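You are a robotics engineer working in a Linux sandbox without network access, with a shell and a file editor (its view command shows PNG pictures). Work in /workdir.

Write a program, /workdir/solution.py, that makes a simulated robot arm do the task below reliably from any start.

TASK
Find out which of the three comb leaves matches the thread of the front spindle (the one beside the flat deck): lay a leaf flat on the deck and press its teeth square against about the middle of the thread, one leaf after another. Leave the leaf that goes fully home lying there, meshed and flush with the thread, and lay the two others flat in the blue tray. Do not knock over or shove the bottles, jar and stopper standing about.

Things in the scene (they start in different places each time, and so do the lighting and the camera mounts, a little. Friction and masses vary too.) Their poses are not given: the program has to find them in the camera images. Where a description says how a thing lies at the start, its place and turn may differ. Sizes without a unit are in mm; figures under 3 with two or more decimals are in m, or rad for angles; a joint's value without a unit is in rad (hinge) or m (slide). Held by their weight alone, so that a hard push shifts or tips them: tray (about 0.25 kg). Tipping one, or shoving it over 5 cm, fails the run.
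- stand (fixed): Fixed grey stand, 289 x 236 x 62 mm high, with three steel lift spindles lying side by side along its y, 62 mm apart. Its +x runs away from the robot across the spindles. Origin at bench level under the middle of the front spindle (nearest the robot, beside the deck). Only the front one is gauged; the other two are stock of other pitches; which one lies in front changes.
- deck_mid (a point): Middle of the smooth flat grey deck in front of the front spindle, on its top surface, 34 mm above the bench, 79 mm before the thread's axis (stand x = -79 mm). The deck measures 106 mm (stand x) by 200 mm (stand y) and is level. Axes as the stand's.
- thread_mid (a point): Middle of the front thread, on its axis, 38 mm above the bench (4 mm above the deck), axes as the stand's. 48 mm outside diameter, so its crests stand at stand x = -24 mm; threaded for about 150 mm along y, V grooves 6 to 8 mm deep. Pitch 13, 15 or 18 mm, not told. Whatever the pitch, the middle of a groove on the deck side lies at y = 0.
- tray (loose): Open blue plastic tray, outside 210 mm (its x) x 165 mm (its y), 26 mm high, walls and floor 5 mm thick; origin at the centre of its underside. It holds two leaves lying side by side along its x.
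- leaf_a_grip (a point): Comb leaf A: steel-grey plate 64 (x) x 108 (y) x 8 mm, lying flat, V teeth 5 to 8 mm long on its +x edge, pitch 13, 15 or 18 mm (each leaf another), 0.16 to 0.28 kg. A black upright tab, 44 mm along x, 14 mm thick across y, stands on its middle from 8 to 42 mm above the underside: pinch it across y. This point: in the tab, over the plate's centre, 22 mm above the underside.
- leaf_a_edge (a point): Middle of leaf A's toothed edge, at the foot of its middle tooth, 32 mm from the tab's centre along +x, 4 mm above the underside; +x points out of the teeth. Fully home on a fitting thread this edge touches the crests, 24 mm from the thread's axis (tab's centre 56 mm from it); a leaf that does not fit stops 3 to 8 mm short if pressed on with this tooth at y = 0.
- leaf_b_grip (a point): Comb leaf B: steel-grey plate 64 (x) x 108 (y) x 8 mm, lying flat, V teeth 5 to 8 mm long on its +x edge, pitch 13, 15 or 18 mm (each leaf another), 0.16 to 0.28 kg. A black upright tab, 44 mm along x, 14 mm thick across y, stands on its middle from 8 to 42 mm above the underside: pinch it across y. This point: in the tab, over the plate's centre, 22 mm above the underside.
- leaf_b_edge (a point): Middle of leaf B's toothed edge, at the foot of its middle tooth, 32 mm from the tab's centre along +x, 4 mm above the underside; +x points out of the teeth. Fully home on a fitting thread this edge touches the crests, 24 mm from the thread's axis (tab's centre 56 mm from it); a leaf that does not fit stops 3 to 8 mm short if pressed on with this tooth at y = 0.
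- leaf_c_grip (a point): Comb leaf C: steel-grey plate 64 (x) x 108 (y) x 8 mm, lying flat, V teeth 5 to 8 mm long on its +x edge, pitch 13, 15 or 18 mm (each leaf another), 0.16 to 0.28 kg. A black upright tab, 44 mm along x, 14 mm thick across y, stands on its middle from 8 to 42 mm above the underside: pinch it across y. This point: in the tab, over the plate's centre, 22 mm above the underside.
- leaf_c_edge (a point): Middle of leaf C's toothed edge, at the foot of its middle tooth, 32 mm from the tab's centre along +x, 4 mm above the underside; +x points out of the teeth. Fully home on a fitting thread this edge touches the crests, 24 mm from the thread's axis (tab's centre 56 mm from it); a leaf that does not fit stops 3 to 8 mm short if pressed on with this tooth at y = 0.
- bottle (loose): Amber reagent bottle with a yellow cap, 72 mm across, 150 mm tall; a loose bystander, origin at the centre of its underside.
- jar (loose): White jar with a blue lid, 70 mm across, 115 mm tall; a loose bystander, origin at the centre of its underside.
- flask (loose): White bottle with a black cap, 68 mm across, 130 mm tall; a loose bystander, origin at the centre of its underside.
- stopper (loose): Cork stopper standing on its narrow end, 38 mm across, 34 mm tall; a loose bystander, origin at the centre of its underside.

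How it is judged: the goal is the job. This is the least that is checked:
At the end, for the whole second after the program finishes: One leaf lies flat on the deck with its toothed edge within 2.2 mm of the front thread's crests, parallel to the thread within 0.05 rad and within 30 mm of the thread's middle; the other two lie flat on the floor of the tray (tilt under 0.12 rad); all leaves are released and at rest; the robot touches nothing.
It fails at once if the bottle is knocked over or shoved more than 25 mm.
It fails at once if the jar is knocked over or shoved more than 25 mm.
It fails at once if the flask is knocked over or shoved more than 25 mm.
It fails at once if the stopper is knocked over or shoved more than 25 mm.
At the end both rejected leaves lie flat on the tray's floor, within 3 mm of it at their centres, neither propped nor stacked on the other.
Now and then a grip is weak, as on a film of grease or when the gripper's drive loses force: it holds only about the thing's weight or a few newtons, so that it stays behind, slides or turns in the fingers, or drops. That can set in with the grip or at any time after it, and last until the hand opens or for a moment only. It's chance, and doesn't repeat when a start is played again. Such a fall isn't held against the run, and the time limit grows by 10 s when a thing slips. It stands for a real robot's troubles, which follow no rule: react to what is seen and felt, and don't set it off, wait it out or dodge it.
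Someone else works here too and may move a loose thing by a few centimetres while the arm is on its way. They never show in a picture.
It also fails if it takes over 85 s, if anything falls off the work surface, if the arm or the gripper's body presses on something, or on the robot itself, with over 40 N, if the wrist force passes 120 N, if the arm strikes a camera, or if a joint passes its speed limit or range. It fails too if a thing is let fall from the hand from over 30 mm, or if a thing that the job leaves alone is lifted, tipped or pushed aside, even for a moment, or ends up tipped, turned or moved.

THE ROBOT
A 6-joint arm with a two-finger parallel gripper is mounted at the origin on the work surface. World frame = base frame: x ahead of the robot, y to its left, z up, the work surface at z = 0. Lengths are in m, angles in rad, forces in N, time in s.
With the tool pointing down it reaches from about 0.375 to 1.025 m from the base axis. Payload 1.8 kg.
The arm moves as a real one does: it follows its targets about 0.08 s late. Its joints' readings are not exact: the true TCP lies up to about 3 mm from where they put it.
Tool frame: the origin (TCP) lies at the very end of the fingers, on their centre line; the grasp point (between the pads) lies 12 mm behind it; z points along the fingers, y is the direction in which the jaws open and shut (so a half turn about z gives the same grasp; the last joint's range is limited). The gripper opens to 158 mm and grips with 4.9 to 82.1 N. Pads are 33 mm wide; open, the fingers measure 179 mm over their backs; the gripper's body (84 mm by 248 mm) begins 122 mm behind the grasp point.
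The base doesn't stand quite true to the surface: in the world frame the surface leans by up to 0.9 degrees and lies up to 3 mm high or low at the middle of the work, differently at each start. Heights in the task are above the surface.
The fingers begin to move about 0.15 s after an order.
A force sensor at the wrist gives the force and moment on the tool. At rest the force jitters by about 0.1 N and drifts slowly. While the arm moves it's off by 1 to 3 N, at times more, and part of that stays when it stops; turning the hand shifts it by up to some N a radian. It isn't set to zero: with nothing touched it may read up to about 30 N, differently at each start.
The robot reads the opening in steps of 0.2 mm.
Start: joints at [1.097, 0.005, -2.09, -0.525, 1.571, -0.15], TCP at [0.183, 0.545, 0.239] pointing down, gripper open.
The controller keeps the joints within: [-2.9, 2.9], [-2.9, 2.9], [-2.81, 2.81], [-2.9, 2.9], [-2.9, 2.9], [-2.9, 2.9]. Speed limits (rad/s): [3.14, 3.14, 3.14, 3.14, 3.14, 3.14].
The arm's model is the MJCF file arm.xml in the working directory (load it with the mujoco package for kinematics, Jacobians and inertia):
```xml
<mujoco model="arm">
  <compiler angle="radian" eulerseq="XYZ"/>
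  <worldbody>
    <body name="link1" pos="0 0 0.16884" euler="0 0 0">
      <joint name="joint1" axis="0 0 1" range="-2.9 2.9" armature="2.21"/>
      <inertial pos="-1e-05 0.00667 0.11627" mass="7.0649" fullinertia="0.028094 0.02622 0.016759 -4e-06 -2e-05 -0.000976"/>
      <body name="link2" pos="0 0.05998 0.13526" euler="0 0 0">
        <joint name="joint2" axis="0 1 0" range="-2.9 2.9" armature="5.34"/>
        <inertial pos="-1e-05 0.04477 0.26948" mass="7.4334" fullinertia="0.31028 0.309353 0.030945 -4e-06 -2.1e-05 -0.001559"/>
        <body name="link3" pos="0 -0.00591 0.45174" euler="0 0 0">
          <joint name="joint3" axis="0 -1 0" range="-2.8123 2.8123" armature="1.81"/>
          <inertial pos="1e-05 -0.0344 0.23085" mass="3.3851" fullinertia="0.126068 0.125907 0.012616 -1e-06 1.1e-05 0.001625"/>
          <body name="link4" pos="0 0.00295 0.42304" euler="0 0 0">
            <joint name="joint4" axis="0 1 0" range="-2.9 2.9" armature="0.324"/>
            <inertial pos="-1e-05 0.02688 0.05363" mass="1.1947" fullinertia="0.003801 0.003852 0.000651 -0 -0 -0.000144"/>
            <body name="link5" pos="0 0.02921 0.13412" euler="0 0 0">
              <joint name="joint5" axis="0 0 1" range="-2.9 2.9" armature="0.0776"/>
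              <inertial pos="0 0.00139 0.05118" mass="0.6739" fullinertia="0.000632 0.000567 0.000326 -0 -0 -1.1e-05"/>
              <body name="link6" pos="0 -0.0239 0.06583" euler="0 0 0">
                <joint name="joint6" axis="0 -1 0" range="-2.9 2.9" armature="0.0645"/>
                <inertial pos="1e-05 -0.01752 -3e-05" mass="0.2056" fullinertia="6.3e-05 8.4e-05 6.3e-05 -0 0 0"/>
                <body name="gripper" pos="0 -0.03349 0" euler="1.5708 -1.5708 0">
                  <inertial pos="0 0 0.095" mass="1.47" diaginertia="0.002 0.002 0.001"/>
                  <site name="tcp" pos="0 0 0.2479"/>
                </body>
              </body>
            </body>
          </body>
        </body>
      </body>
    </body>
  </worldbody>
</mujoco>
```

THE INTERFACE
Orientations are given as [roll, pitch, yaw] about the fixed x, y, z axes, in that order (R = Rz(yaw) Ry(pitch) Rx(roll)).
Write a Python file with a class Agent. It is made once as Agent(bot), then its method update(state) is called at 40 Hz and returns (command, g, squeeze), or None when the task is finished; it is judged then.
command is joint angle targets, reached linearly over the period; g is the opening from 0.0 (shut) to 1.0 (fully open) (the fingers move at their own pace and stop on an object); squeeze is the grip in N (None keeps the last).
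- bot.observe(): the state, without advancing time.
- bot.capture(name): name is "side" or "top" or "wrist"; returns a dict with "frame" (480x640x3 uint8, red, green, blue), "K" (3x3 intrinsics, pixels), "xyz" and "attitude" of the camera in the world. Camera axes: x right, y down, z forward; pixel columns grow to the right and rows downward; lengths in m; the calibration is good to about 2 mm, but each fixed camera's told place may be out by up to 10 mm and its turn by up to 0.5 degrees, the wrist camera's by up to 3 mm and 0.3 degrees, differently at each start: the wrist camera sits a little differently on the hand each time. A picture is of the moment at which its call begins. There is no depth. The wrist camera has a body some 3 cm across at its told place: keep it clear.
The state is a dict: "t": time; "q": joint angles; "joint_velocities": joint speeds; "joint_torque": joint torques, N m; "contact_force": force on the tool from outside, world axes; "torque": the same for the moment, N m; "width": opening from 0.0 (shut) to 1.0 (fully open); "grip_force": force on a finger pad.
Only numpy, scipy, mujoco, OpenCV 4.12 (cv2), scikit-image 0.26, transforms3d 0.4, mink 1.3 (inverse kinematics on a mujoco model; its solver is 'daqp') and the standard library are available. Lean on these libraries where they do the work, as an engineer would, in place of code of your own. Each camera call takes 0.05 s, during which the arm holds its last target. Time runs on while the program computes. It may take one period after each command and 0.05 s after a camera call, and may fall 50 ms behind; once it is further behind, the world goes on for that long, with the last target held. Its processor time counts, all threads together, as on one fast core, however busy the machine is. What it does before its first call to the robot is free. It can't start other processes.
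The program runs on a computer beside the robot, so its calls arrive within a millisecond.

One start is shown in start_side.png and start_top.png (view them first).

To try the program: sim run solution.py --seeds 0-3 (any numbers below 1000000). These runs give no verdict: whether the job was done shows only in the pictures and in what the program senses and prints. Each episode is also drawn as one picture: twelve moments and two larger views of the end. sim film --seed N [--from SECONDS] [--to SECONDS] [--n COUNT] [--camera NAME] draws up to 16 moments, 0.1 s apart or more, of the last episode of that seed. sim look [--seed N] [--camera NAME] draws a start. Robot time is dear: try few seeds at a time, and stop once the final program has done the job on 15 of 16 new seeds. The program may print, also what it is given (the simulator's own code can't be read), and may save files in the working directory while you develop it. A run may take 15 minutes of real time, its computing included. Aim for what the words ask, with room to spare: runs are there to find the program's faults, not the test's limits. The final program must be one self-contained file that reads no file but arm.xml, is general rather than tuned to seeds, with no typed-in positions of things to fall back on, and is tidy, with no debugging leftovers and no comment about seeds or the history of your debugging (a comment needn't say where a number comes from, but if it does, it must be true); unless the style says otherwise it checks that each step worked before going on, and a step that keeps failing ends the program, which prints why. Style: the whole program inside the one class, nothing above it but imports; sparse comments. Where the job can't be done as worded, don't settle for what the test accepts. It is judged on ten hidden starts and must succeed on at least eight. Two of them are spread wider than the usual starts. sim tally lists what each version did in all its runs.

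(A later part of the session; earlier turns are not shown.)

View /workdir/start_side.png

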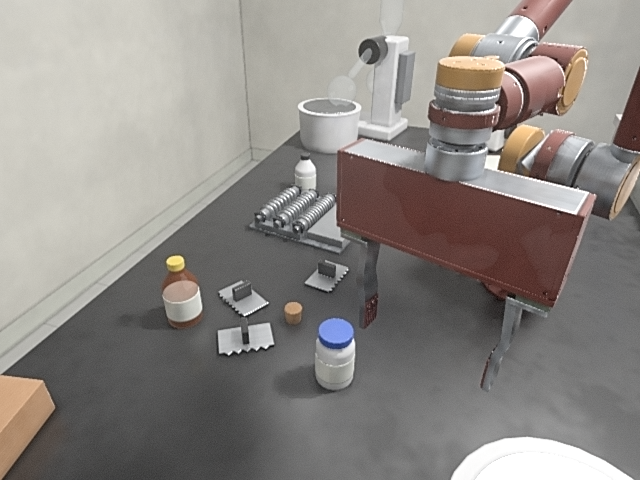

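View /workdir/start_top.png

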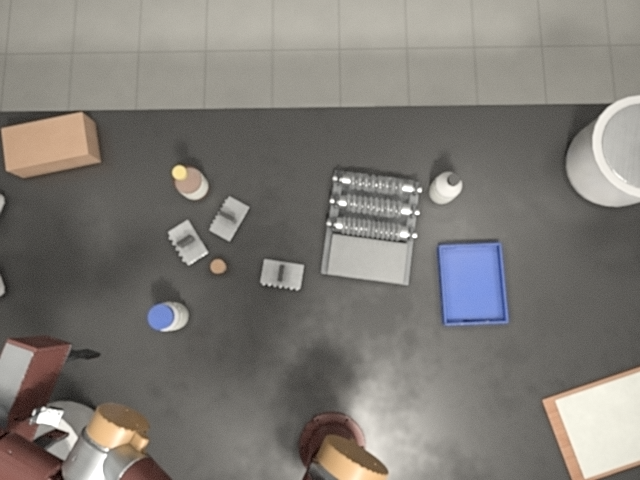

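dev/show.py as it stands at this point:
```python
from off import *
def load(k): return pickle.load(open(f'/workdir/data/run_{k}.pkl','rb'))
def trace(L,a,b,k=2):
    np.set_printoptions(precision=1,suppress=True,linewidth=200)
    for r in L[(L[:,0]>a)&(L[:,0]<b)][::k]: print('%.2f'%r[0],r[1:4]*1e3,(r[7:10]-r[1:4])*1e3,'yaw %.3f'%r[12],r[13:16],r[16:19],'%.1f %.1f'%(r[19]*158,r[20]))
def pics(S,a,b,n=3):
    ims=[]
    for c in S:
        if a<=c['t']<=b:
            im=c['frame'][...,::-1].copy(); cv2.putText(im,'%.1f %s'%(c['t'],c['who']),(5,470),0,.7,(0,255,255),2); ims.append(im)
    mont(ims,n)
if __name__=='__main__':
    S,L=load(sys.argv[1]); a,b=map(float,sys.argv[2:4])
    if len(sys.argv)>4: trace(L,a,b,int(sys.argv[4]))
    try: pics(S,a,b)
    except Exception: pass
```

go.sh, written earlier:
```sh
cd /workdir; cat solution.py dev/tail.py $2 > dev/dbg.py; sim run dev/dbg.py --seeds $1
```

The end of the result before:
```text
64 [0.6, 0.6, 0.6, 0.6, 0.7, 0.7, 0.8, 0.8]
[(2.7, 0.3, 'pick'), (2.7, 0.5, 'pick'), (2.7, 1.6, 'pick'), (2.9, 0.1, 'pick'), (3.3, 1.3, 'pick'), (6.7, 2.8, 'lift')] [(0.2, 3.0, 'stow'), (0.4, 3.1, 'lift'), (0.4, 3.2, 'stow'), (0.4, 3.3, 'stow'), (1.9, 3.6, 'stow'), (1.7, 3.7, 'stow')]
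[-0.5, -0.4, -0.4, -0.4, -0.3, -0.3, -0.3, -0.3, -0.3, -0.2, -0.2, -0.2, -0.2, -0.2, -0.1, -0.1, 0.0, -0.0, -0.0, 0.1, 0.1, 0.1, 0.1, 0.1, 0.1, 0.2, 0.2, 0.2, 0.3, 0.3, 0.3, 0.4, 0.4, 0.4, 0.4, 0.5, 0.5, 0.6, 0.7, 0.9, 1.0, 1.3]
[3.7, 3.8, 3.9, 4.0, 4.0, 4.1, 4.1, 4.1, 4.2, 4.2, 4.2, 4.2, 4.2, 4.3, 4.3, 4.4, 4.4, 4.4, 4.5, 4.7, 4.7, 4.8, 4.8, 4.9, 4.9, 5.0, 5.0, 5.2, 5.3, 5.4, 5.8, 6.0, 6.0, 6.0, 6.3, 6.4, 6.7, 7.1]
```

```bash
cd /workdir; awk 'length>120' solution.py; md5sum solution.py; sim run solution.py --seeds 1000-1003; sim run solution.py --seeds 1004-1007
```

```text
455a931cee1abf4b71219b9aee895980  solution.py
seed 1000: ran (48.41 s, 0.48 s of it while the program computed)
  peaks (forces smoothed over 0.04 s; joint_speed as a share of its limit): {'wrist_N': 16.35, 'joint_speed': 0.82}; upsets: ['leaf_a was moved 30 mm at 0.8 s']
  printed:
      2.9 s  the thread looks like 18 mm
     12.6 s  15 mm leaf pressed: 4.7 mm short, -0.9 mm along, 0.009 rad
     18.5 s  15 mm leaf in the tray at 48, -1, 2 mm, -0.00 rad
     29.9 s  13 mm leaf pressed: 3.7 mm short, -1.3 mm along, 0.003 rad
     35.9 s  13 mm leaf in the tray at -49, -1, 3 mm, -0.01 rad
     45.8 s  18 mm leaf pressed: 0.6 mm short, 1.9 mm along, 0.007 rad
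     46.8 s  18 mm leaf let go: 0.7 mm short, 2.0 mm along, 0.002 rad
     47.1 s  done: the 18 mm leaf matches the thread
seed 1001: ran (48.25 s, 0.7 s of it while the program computed)
  peaks (forces smoothed over 0.04 s; joint_speed as a share of its limit): {'wrist_N': 15.84, 'joint_speed': 0.82}; upsets: ['leaf_a was moved 31 mm at 3.8 s']
  printed:
      3.0 s  the thread looks like 18 mm
     13.9 s  13 mm leaf pressed: 4.6 mm short, -0.7 mm along, 0.002 rad
     19.8 s  13 mm leaf in the tray at 48, -1, 6 mm, 0.00 rad
     30.0 s  15 mm leaf pressed: 5.3 mm short, -2.5 mm along, 0.007 rad
     35.6 s  15 mm leaf in the tray at -48, -0, 5 mm, 0.01 rad
     45.5 s  18 mm leaf pressed: 0.6 mm short, -0.0 mm along, 0.003 rad
     46.5 s  18 mm leaf let go: 0.2 mm short, 0.2 mm along, 0.004 rad
     47.0 s  done: the 18 mm leaf matches the thread
seed 1002: ran (55.34 s, 0.52 s of it while the program computed)
  peaks (forces smoothed over 0.04 s; joint_speed as a share of its limit): {'wrist_N': 17.52, 'joint_speed': 0.83}
  printed:
      2.9 s  the thread looks like 15 mm
      6.0 s  18 mm leaf: the grip went weak
      9.9 s  18 mm leaf: the grip went weak
     20.4 s  18 mm leaf pressed: 6.1 mm short, -0.6 mm along, -0.001 rad
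     26.0 s  18 mm leaf in the tray at 47, -0, 2 mm, -0.00 rad
     36.0 s  13 mm leaf pressed: 3.1 mm short, -1.2 mm along, 0.017 rad
     41.3 s  13 mm leaf in the tray at -48, -1, 4 mm, -0.00 rad
     52.7 s  15 mm leaf pressed: -0.4 mm short, 1.2 mm along, 0.004 rad
     53.7 s  15 mm leaf let go: 0.4 mm short, 1.6 mm along, -0.000 rad
     54.0 s  done: the 15 mm leaf matches the thread
seed 1003: ran (54.73 s, 0.38 s of it while the program computed)
  peaks (forces smoothed over 0.04 s; joint_speed as a share of its limit): {'wrist_N': 17.53, 'joint_speed': 0.82}; upsets: ['leaf_a was moved 34 mm at 0.8 s']
  printed:
      2.9 s  the thread looks like 18 mm
     12.2 s  15 mm leaf pressed: 4.2 mm short, 1.3 mm along, 0.002 rad
     17.5 s  15 mm leaf in the tray at 48, -1, 5 mm, 0.00 rad
     30.6 s  13 mm leaf pressed: 3.7 mm short, -0.3 mm along, 0.001 rad
     36.2 s  13 mm leaf in the tray at -49, -1, 7 mm, 0.00 rad
     40.9 s  18 mm leaf: the grip went weak
     52.0 s  18 mm leaf pressed: -0.4 mm short, 0.4 mm along, 0.007 rad
     53.0 s  18 mm leaf let go: -0.0 mm short, 0.2 mm along, 0.004 rad
     53.4 s  done: the 18 mm leaf matches the thread
seed 1000 drawn, picture: /workdir/pics/film_31_1000.png
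seed 1001 drawn, picture: /workdir/pics/film_31_1001.png
seed 1002 drawn, picture: /workdir/pics/film_31_1002.png
seed 1003 drawn, picture: /workdir/pics/film_31_1003.png
4 run
seed 1004: ran (56.29 s, 0.59 s of it while the program computed)
  peaks (forces smoothed over 0.04 s; joint_speed as a share of its limit): {'wrist_N': 18.87, 'joint_speed': 0.69}; upsets: ['leaf_a was moved 32 mm at 2.1 s']
  printed:
      3.0 s  the thread looks like 13 mm
      6.8 s  15 mm leaf: the grip went weak
     17.8 s  15 mm leaf pressed: 5.6 mm short, -2.2 mm along, -0.010 rad
     23.1 s  15 mm leaf in the tray at 49, -1, 3 mm, -0.01 rad
     33.9 s  18 mm leaf pressed: 6.7 mm short, -0.9 mm along, -0.014 rad
     39.6 s  18 mm leaf in the tray at -48, -1, 5 mm, 0.00 rad
     44.1 s  13 mm leaf: the grip went weak
     53.6 s  13 mm leaf pressed: 1.3 mm short, -0.4 mm along, -0.001 rad
     54.6 s  13 mm leaf let go: 0.1 mm short, -0.2 mm along, -0.006 rad
     55.0 s  done: the 13 mm leaf matches the thread
seed 1005: ran (47.46 s, 0.46 s of it while the program computed)
  peaks (forces smoothed over 0.04 s; joint_speed as a share of its limit): {'wrist_N': 19.29, 'joint_speed': 0.83}
  printed:
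      2.8 s  the thread looks like 18 mm
     12.6 s  13 mm leaf pressed: 3.5 mm short, -0.5 mm along, 0.004 rad
     18.8 s  13 mm leaf in the tray at 48, -0, 4 mm, -0.01 rad
     28.6 s  15 mm leaf pressed: 4.1 mm short, 1.0 mm along, 0.007 rad
     34.0 s  15 mm leaf in the tray at -48, -0, 4 mm, 0.00 rad
     44.8 s  18 mm leaf pressed: -0.4 mm short, 0.4 mm along, 0.004 rad
     45.8 s  18 mm leaf let go: 0.0 mm short, 0.2 mm along, 0.006 rad
     46.2 s  done: the 18 mm leaf matches the thread
seed 1006: ran (66.03 s, 0.6 s of it while the program computed)
  peaks (forces smoothed over 0.04 s; joint_speed as a share of its limit): {'wrist_N': 19.94, 'joint_speed': 0.81}; upsets: ['leaf_a was moved 27 mm at 3.8 s']
  printed:
      2.9 s  the thread looks like 15 mm
     12.0 s  18 mm leaf pressed: 7.2 mm short, 0.3 mm along, 0.003 rad
     17.8 s  18 mm leaf in the tray at 47, -1, 3 mm, 0.01 rad
     28.9 s  13 mm leaf pressed: 6.4 mm short, -0.5 mm along, -0.017 rad
     34.5 s  13 mm leaf in the tray at -48, -1, 5 mm, 0.01 rad
     46.5 s  15 mm leaf pressed: 3.6 mm short, -0.0 mm along, -0.017 rad
     46.5 s  15 mm leaf: the press disagrees with the look of the thread
     54.9 s  15 mm leaf pressed: 4.6 mm short, 0.1 mm along, -0.004 rad
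     54.9 s  15 mm leaf: the press disagrees with the look of the thread
     63.3 s  15 mm leaf pressed: 1.0 mm short, 0.1 mm along, -0.001 rad
     64.3 s  15 mm leaf let go: -0.1 mm short, -0.2 mm along, 0.011 rad
     64.7 s  done: the 15 mm leaf matches the thread
seed 1007: ran (53.53 s, 0.57 s of it while the program computed)
  peaks (forces smoothed over 0.04 s; joint_speed as a share of its limit): {'wrist_N': 20.9, 'joint_speed': 0.81}; upsets: ['leaf_a was moved 19 mm at 3.2 s']
  printed:
      2.8 s  the thread looks like 13 mm
      9.9 s  15 mm leaf: the grip gave way in the press
     18.1 s  15 mm leaf pressed: 4.4 mm short, -0.8 mm along, -0.006 rad
     23.7 s  15 mm leaf in the tray at 48, -1, 4 mm, 0.00 rad
     34.2 s  18 mm leaf pressed: 5.8 mm short, 0.3 mm along, 0.006 rad
     39.8 s  18 mm leaf in the tray at -49, -1, 2 mm, 0.00 rad
     51.2 s  13 mm leaf pressed: 0.0 mm short, 0.3 mm along, 0.000 rad
     52.2 s  13 mm leaf let go: 0.2 mm short, 0.3 mm along, -0.004 rad
     52.2 s  done: the 13 mm leaf matches the thread
seed 1004 drawn, picture: /workdir/pics/film_35_1004.png
seed 1005 drawn, picture: /workdir/pics/film_35_1005.png
seed 1006 drawn, picture: /workdir/pics/film_35_1006.png
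seed 1007 drawn, picture: /workdir/pics/film_35_1007.png
4 run
```

```bash
cd /workdir; bash dev/go.sh 1006 | tee /tmp/o; k=$(grep -o 'saved [0-9]*' /tmp/o | cut -d' ' -f2); python - $k <<'E'
import sys; sys.path.insert(0,'dev')
from show import *
S,L=load(sys.argv[1]); M=[c for c in S if c['who']=='mesh']
for c in M[1:4]: trace(L,c['t']-2.9,c['t'],4); print()
ims=[]
for c in M:
    im=cv2.resize(c['frame'][170:300,230:450,::-1],None,fx=2.9,fy=2.9,interpolation=cv2.INTER_CUBIC); cv2.putText(im,'%.1f'%c['t'],(5,25),0,.7,(0,255,255),2); ims.append(im)
mont(ims,3)
E
```

View /workdir/m.png

```text
seed 1006: ran (66.12 s, 0.42 s of it while the program computed)
  peaks (forces smoothed over 0.04 s; joint_speed as a share of its limit): {'wrist_N': 20.0, 'joint_speed': 0.81}; upsets: ['leaf_a was moved 27 mm at 3.7 s']
  printed:
      2.8 s  the thread looks like 15 mm
     11.7 s  18 mm leaf pressed: 9.8 mm short, -0.2 mm along, -0.004 rad
     17.5 s  18 mm leaf in the tray at 47, -1, 3 mm, 0.01 rad
     28.6 s  13 mm leaf pressed: 8.0 mm short, -0.3 mm along, -0.003 rad
     34.4 s  13 mm leaf in the tray at -47, -1, 4 mm, 0.01 rad
     34.4 s    grip off -0.24 h 0.015 r 0.64
     36.9 s    grip off -0.24 h 0.015 r 0.63
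     46.5 s  15 mm leaf pressed: 4.5 mm short, 0.1 mm along, -0.009 rad
     46.5 s  15 mm leaf: the press disagrees with the look of the thread
     54.9 s  15 mm leaf pressed: 2.8 mm short, -0.2 mm along, -0.012 rad
     54.9 s  15 mm leaf: the press disagrees with the look of the thread
     63.4 s  15 mm leaf pressed: 1.3 mm short, 0.1 mm along, -0.003 rad
     64.4 s  15 mm leaf let go: 0.1 mm short, -0.3 mm along, 0.013 rad
     64.8 s  done: the 15 mm leaf matches the thread
    saved 35562 by ['bottle', 'jar', 'stopper', 'flask']
seed 1006 drawn, picture: /workdir/pics/film_36_1006.png
1 run
25.77 [474.7 -91.4  47.9] [ 1.  -0.1 -0. ] yaw -0.099 [-0.1  5.  -1. ] [-0.   0.   0.1] 13.8 79.9
25.92 [475.1 -91.4  46.1] [0.  0.2 1.4] yaw -0.099 [-0.2  5.1 -1. ] [-0.1 -0.   0.1] 13.8 79.9
26.02 [475.1 -91.4  45.8] [ 1.1 -0.3  1.8] yaw -0.100 [ 0.7  4.9 -0.7] [-0.1 -0.1  0. ] 13.8 79.9
26.12 [475.1 -91.4  45.4] [ 0.5 -0.1  1.3] yaw -0.099 [-0.7  4.9 -1.2] [-0.1  0.   0. ] 13.8 79.9
26.22 [475.1 -91.4  43.9] [ 1.2 -0.5  2.8] yaw -0.100 [ 0.   4.2 -0.4] [-0.2 -0.   0. ] 13.8 79.9
26.32 [475.1 -91.4  42.4] [ 0.3 -0.1  2. ] yaw -0.100 [-0.2  4.3 -1.3] [-0.1  0.   0.1] 13.8 79.9
26.42 [475.1 -91.4  40.9] [-0.2  0.2  1.4] yaw -0.100 [-0.2  4.9 -0.9] [-0.1 -0.   0.1] 13.8 79.9
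26.52 [476.2 -91.5  41.9] [ 0.   0.  -0.1] yaw -0.099 [-1.   5.1  5.6] [0.3 0.4 0.1] 13.8 79.9
26.62 [477.6 -91.5  42.1] [-1.4  0.1 -0.3] yaw -0.099 [-0.6  4.9  4. ] [0.2 0.3 0.1] 13.8 79.9
26.72 [479.  -91.5  42.2] [-2.6  0.1 -0.3] yaw -0.100 [-1.2  5.6  2.4] [0.2 0.3 0.1] 13.8 79.9
26.82 [480.4 -91.5  42.1] [-2.6 -0.7 -0.2] yaw -0.102 [-0.6  5.   0.7] [0.1 0.2 0.1] 13.8 79.9
26.92 [481.8 -91.6  42. ] [-2.2 -1.3 -0.1] yaw -0.103 [-0.7  4.5  1.4] [0.1 0.2 0.1] 13.8 79.9
27.02 [483.2 -91.7  41.9] [-2.  -1.8 -0. ] yaw -0.104 [-1.   5.   1.4] [0.1 0.2 0.1] 13.8 79.9
27.12 [484.6 -91.8  41.8] [-1.8 -2.1  0.1] yaw -0.104 [-1.   4.7  1.8] [-0.   0.2  0.1] 13.8 79.9
27.22 [486.  -91.9  41.8] [-1.6 -1.5  0.1] yaw -0.103 [-2.7  4.5  4.3] [0.2 0.6 0.2] 13.8 79.9
27.32 [486.7 -91.4  42. ] [-1.7 -1.6 -0.3] yaw -0.102 [-9.4  5.8 13. ] [0.7 2.4 0.2] 13.8 80.0
27.42 [486.5 -91.2  42.4] [-1.5 -1.8 -0.7] yaw -0.102 [-11.1   3.8  14.6] [0.3 2.8 0.2] 13.8 80.1
27.52 [486.1 -93.9  42.8] [-1.1  0.9 -1. ] yaw -0.102 [-11.    3.3  15.1] [0.3 2.7 0.2] 13.8 80.1
27.62 [485.9 -95.   43.3] [-0.8  2.  -1.5] yaw -0.101 [-11.3   4.1  16.1] [0.4 2.7 0.1] 13.8 80.0
27.72 [485.9 -93.3  43.9] [-0.8  0.3 -2.2] yaw -0.100 [-10.4   4.2  16.6] [0.4 2.5 0. ] 13.8 80.0
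27.82 [486.3 -93.5  44.4] [-1.3  0.5 -2.6] yaw -0.100 [-5.8  3.1  9.9] [-0.   1.3 -0. ] 13.8 80.0
27.92 [486.8 -96.   44.6] [-1.7  3.1 -2.8] yaw -0.100 [-7.9  4.1 11.4] [0.2 1.8 0. ] 13.8 80.0
28.02 [486.8 -96.5  44.9] [-1.7  3.5 -3.2] yaw -0.099 [-10.8   6.3  15.3] [0.8 2.6 0. ] 13.8 80.0
28.12 [487.  -95.4  45.3] [-1.9  2.4 -3.5] yaw -0.099 [-7.4  5.5  9.9] [ 0.5  1.7 -0. ] 13.8 79.9
28.22 [487.8 -95.5  45.3] [-2.7  2.5 -3.5] yaw -0.099 [-6.8  5.5  8.6] [ 0.4  1.5 -0. ] 13.8 79.9
28.32 [488.  -95.4  45.3] [-2.9  2.3 -3.5] yaw -0.099 [-9.9  6.1 11.4] [0.7 2.3 0. ] 13.8 79.9
28.42 [488.  -95.1  45.4] [-2.9  2.1 -3.5] yaw -0.099 [-10.4   6.1  11.9] [0.7 2.4 0. ] 13.8 79.9
28.52 [487.9 -94.9  45.4] [-2.9  1.9 -3.6] yaw -0.099 [-10.3   6.3  12.1] [0.7 2.4 0. ] 13.8 79.9
28.62 [487.9 -94.7  45.5] [-2.9  1.6 -3.6] yaw -0.099 [-10.2   6.1  12. ] [0.7 2.4 0. ] 13.8 79.9

43.67 [477.9 -91.5  46. ] [ 0.6 -0.4  1.9] yaw -0.097 [ 0.1  5.  -0.4] [-0.1 -0.1  0. ] 13.8 80.0
43.77 [477.9 -91.5  44.5] [ 0.1 -0.4  1.5] yaw -0.098 [ 0.3  4.7 -1.1] [-0.1 -0.   0.1] 13.8 80.0
43.87 [477.9 -91.5  43. ] [-0.2 -0.1  1.2] yaw -0.098 [-0.2  4.8 -1.4] [-0.1 -0.   0. ] 13.8 80.0
43.97 [478.9 -91.7  43.9] [-0.  -0.1 -0.2] yaw -0.097 [-0.3  4.9  3.7] [ 0.1 -0.   0.1] 13.8 80.0
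44.07 [480.3 -91.9  44. ] [-1.5  0.  -0.2] yaw -0.097 [-0.6  4.7  3. ] [0.  0.1 0.1] 13.8 80.0
44.17 [481.7 -92.1  44. ] [-2.5  0.2 -0.2] yaw -0.097 [-0.9  5.   1.1] [0.  0.  0.1] 13.8 80.0
44.27 [483.1 -92.2  44. ] [-2.3 -0.4 -0.1] yaw -0.097 [-0.5  4.8  1.1] [-0.   0.   0.1] 13.8 80.0
44.37 [484.5 -92.3  44. ] [-2.  -1.  -0.1] yaw -0.099 [-0.6  5.2  0.9] [0.  0.  0.1] 13.8 80.0
44.47 [485.9 -92.5  43.9] [-1.8 -1.4 -0. ] yaw -0.100 [-0.5  4.6  1. ] [0.  0.  0.1] 13.8 80.0
44.57 [487.3 -92.7  43.8] [-1.6 -1.3  0. ] yaw -0.100 [-0.3  4.8  1.1] [-0.   0.   0.1] 13.8 80.0
44.67 [488.7 -92.9  43.8] [-1.4 -0.8  0.1] yaw -0.099 [-0.9  4.5  1.3] [-0.   0.1  0.1] 13.8 80.0
44.77 [490.1 -93.1  43.8] [-1.3 -0.4  0.1] yaw -0.098 [-0.8  4.6  1.6] [-0.   0.1  0.1] 13.8 80.0
44.87 [491.4 -93.3  43.8] [-1.1 -0.1  0.1] yaw -0.097 [-1.2  5.   1.5] [0.  0.1 0.1] 13.8 80.0
44.97 [492.7 -93.4  43.8] [-1.3  0.1 -0. ] yaw -0.098 [-5.1  5.3  7.2] [ 0.4  1.2 -0. ] 13.8 80.0
45.07 [492.9 -92.4  44.1] [-1.3 -0.9 -0.5] yaw -0.099 [-11.9   6.6  15.3] [ 0.9  2.8 -0.1] 13.8 80.1
45.17 [492.6 -93.1  44.6] [-1.  -0.2 -0.9] yaw -0.099 [-10.9   4.1  14.3] [ 0.4  2.6 -0.2] 13.8 80.2
45.27 [492.3 -95.7  45. ] [-0.7  2.5 -1.3] yaw -0.099 [-10.    3.9  14.9] [ 0.3  2.4 -0.2] 13.8 80.2
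45.37 [492.2 -95.8  45.6] [-0.6  2.6 -1.9] yaw -0.098 [-11.9   4.6  17.2] [ 0.6  2.7 -0.3] 13.8 80.2
45.47 [492.4 -94.2  46.3] [-0.7  0.9 -2.6] yaw -0.098 [-8.5  3.8 13.9] [ 0.3  1.9 -0.3] 13.8 80.1
45.57 [493.2 -95.3  46.7] [-1.6  2.2 -2.8] yaw -0.097 [-4.6  3.6  7.7] [-0.   1.  -0.3] 13.8 80.1
45.67 [493.4 -97.6  47. ] [-1.8  4.5 -3.1] yaw -0.097 [-9.   4.9 12.6] [ 0.4  2.2 -0.2] 13.8 80.1
45.77 [493.5 -97.2  47.3] [-1.8  4.1 -3.6] yaw -0.096 [-10.8   6.6  14.8] [ 1.   2.6 -0.3] 13.8 80.1
45.87 [493.9 -96.7  47.6] [-2.2  3.5 -3.8] yaw -0.096 [-6.4  5.3  8.6] [ 0.6  1.5 -0.3] 13.8 80.1
45.97 [494.5 -96.8  47.6] [-2.9  3.7 -3.8] yaw -0.096 [-7.9  5.7  9.2] [ 0.7  1.8 -0.3] 13.8 80.1
46.07 [494.7 -96.6  47.7] [-3.1  3.5 -3.9] yaw -0.096 [-10.    6.8  11.4] [ 0.9  2.5 -0.3] 13.8 80.1
46.17 [494.7 -96.4  47.8] [-3.1  3.2 -4. ] yaw -0.096 [-10.3   6.7  11.8] [ 0.9  2.5 -0.3] 13.8 80.1
46.27 [494.8 -96.1  47.9] [-3.1  3.  -4.1] yaw -0.096 [-10.3   6.6  11.8] [ 0.9  2.5 -0.3] 13.8 80.1
46.37 [494.8 -95.9  48. ] [-3.1  2.7 -4.2] yaw -0.096 [-10.1   6.8  12. ] [ 0.9  2.5 -0.3] 13.8 80.1
46.47 [494.9 -95.6  48.1] [-3.2  2.5 -4.3] yaw -0.097 [-9.9  6.5 12.3] [ 0.9  2.4 -0.3] 13.8 80.1

52.04 [477.2 -92.   48.9] [ 0.9 -0.1  2.7] yaw -0.091 [ 0.4  4.9 -0.5] [-0.1 -0.   0.1] 13.8 79.9
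52.14 [477.2 -92.   48.8] [-0.1  0.   0.1] yaw -0.092 [ 0.1  4.9 -1.8] [-0.1 -0.   0. ] 13.8 79.9
52.24 [477.2 -92.   48.1] [-0.4 -0.   0.4] yaw -0.093 [ 0.5  5.  -1.5] [-0.1 -0.   0. ] 13.8 79.9
52.34 [477.2 -92.   46.6] [ 0.5 -0.3  1.8] yaw -0.093 [ 0.   4.8 -0.9] [-0.1 -0.1  0. ] 13.8 79.8
52.44 [477.2 -92.   45.1] [ 0.2 -0.3  1.5] yaw -0.093 [-0.   4.8 -1.1] [-0.1 -0.   0.1] 13.8 79.9
52.54 [477.2 -92.   43.6] [-0.2 -0.2  1.2] yaw -0.093 [-0.2  4.7 -1.5] [-0.1 -0.   0.1] 13.8 79.9
52.64 [477.2 -92.   42.1] [-0.  -0.2  1.3] yaw -0.093 [-0.3  4.8 -1.2] [-0.1 -0.   0.1] 13.8 79.9
52.74 [478.6 -92.2  43.3] [-0.4 -0.1 -0.2] yaw -0.093 [-0.6  4.6  3.6] [0.2 0.3 0.1] 13.8 79.9
52.84 [480.  -92.4  43.6] [-1.9  0.  -0.4] yaw -0.094 [-0.7  4.6  3.8] [0.2 0.2 0.1] 13.8 79.9
52.94 [481.4 -92.4  43.6] [-2.7 -0.1 -0.4] yaw -0.095 [-0.7  5.1  0.9] [0.1 0.2 0.1] 13.8 79.8
53.04 [482.8 -92.6  43.5] [-2.5 -0.7 -0.3] yaw -0.095 [-0.2  4.7 -0.2] [-0.   0.   0.1] 13.8 79.8
53.14 [484.2 -92.7  43.3] [-2.1 -1.2 -0.1] yaw -0.096 [-0.2  4.7  0.2] [-0.   0.   0.1] 13.8 79.8
53.24 [485.6 -92.9  43.3] [-1.8 -1.7 -0. ] yaw -0.097 [-0.6  5.1  0.9] [0.  0.1 0.1] 13.8 79.8
53.34 [487.  -93.   43.2] [-1.6 -1.6  0.1] yaw -0.096 [-0.6  4.4  1. ] [-0.   0.1  0.1] 13.8 79.9
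53.44 [488.4 -93.3  43.1] [-1.4 -1.   0.2] yaw -0.095 [-0.9  4.3  1.1] [-0.   0.1  0.1] 13.8 79.9
53.54 [489.7 -93.6  43.1] [-1.2 -0.5  0.2] yaw -0.094 [-0.9  4.4  1.4] [0.  0.2 0.1] 13.8 79.9
53.64 [491.  -93.7  43.2] [-1.3  0.  -0. ] yaw -0.094 [-4.5  5.4  5.9] [0.5 1.  0. ] 13.8 79.9
53.74 [491.2 -92.5  43.5] [-1.3 -1.  -0.4] yaw -0.094 [-11.4   7.1  15.3] [ 1.1  2.9 -0.1] 13.8 79.9
53.84 [491.2 -93.   43.9] [-1.1 -0.4 -0.8] yaw -0.095 [-9.   4.3 12.5] [ 0.4  2.2 -0.2] 13.8 79.9
53.94 [491.1 -95.4  44.3] [-1.   2.1 -1.2] yaw -0.095 [-9.9  4.6 13.8] [ 0.5  2.4 -0.2] 13.8 79.9
54.04 [491.  -95.2  44.9] [-0.8  1.9 -1.7] yaw -0.094 [-11.3   5.3  16. ] [ 0.7  2.7 -0.3] 13.8 79.9
54.14 [491.  -93.4  45.6] [-0.9  0.  -2.4] yaw -0.094 [-10.8   5.1  16.6] [ 0.6  2.5 -0.3] 13.8 79.9
54.24 [491.7 -94.3  46. ] [-1.5  1.  -2.7] yaw -0.094 [-4.3  3.8  7.7] [ 0.   0.9 -0.2] 13.8 79.9
54.34 [492.1 -96.6  46.3] [-1.9  3.4 -3. ] yaw -0.093 [-8.4  5.2 11.8] [ 0.4  2.  -0.2] 13.8 79.9
54.44 [492.1 -96.2  46.7] [-1.9  3.  -3.5] yaw -0.093 [-11.3   5.9  15.1] [ 0.8  2.7 -0.3] 13.8 79.9
54.54 [492.5 -95.8  47. ] [-2.3  2.6 -3.6] yaw -0.093 [-5.6  4.8  7. ] [ 0.3  1.3 -0.3] 13.8 79.9
54.64 [493.3 -96.   47. ] [-3.1  2.8 -3.7] yaw -0.093 [-7.6  5.5  8.5] [ 0.4  1.8 -0.3] 13.8 79.9
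54.74 [493.4 -95.8  47. ] [-3.2  2.6 -3.7] yaw -0.092 [-10.2   6.3  11.4] [ 0.7  2.6 -0.3] 13.8 79.9
54.84 [493.3 -95.7  47.1] [-3.1  2.5 -3.8] yaw -0.092 [-10.3   6.3  11.7] [ 0.7  2.6 -0.3] 13.8 79.9
```

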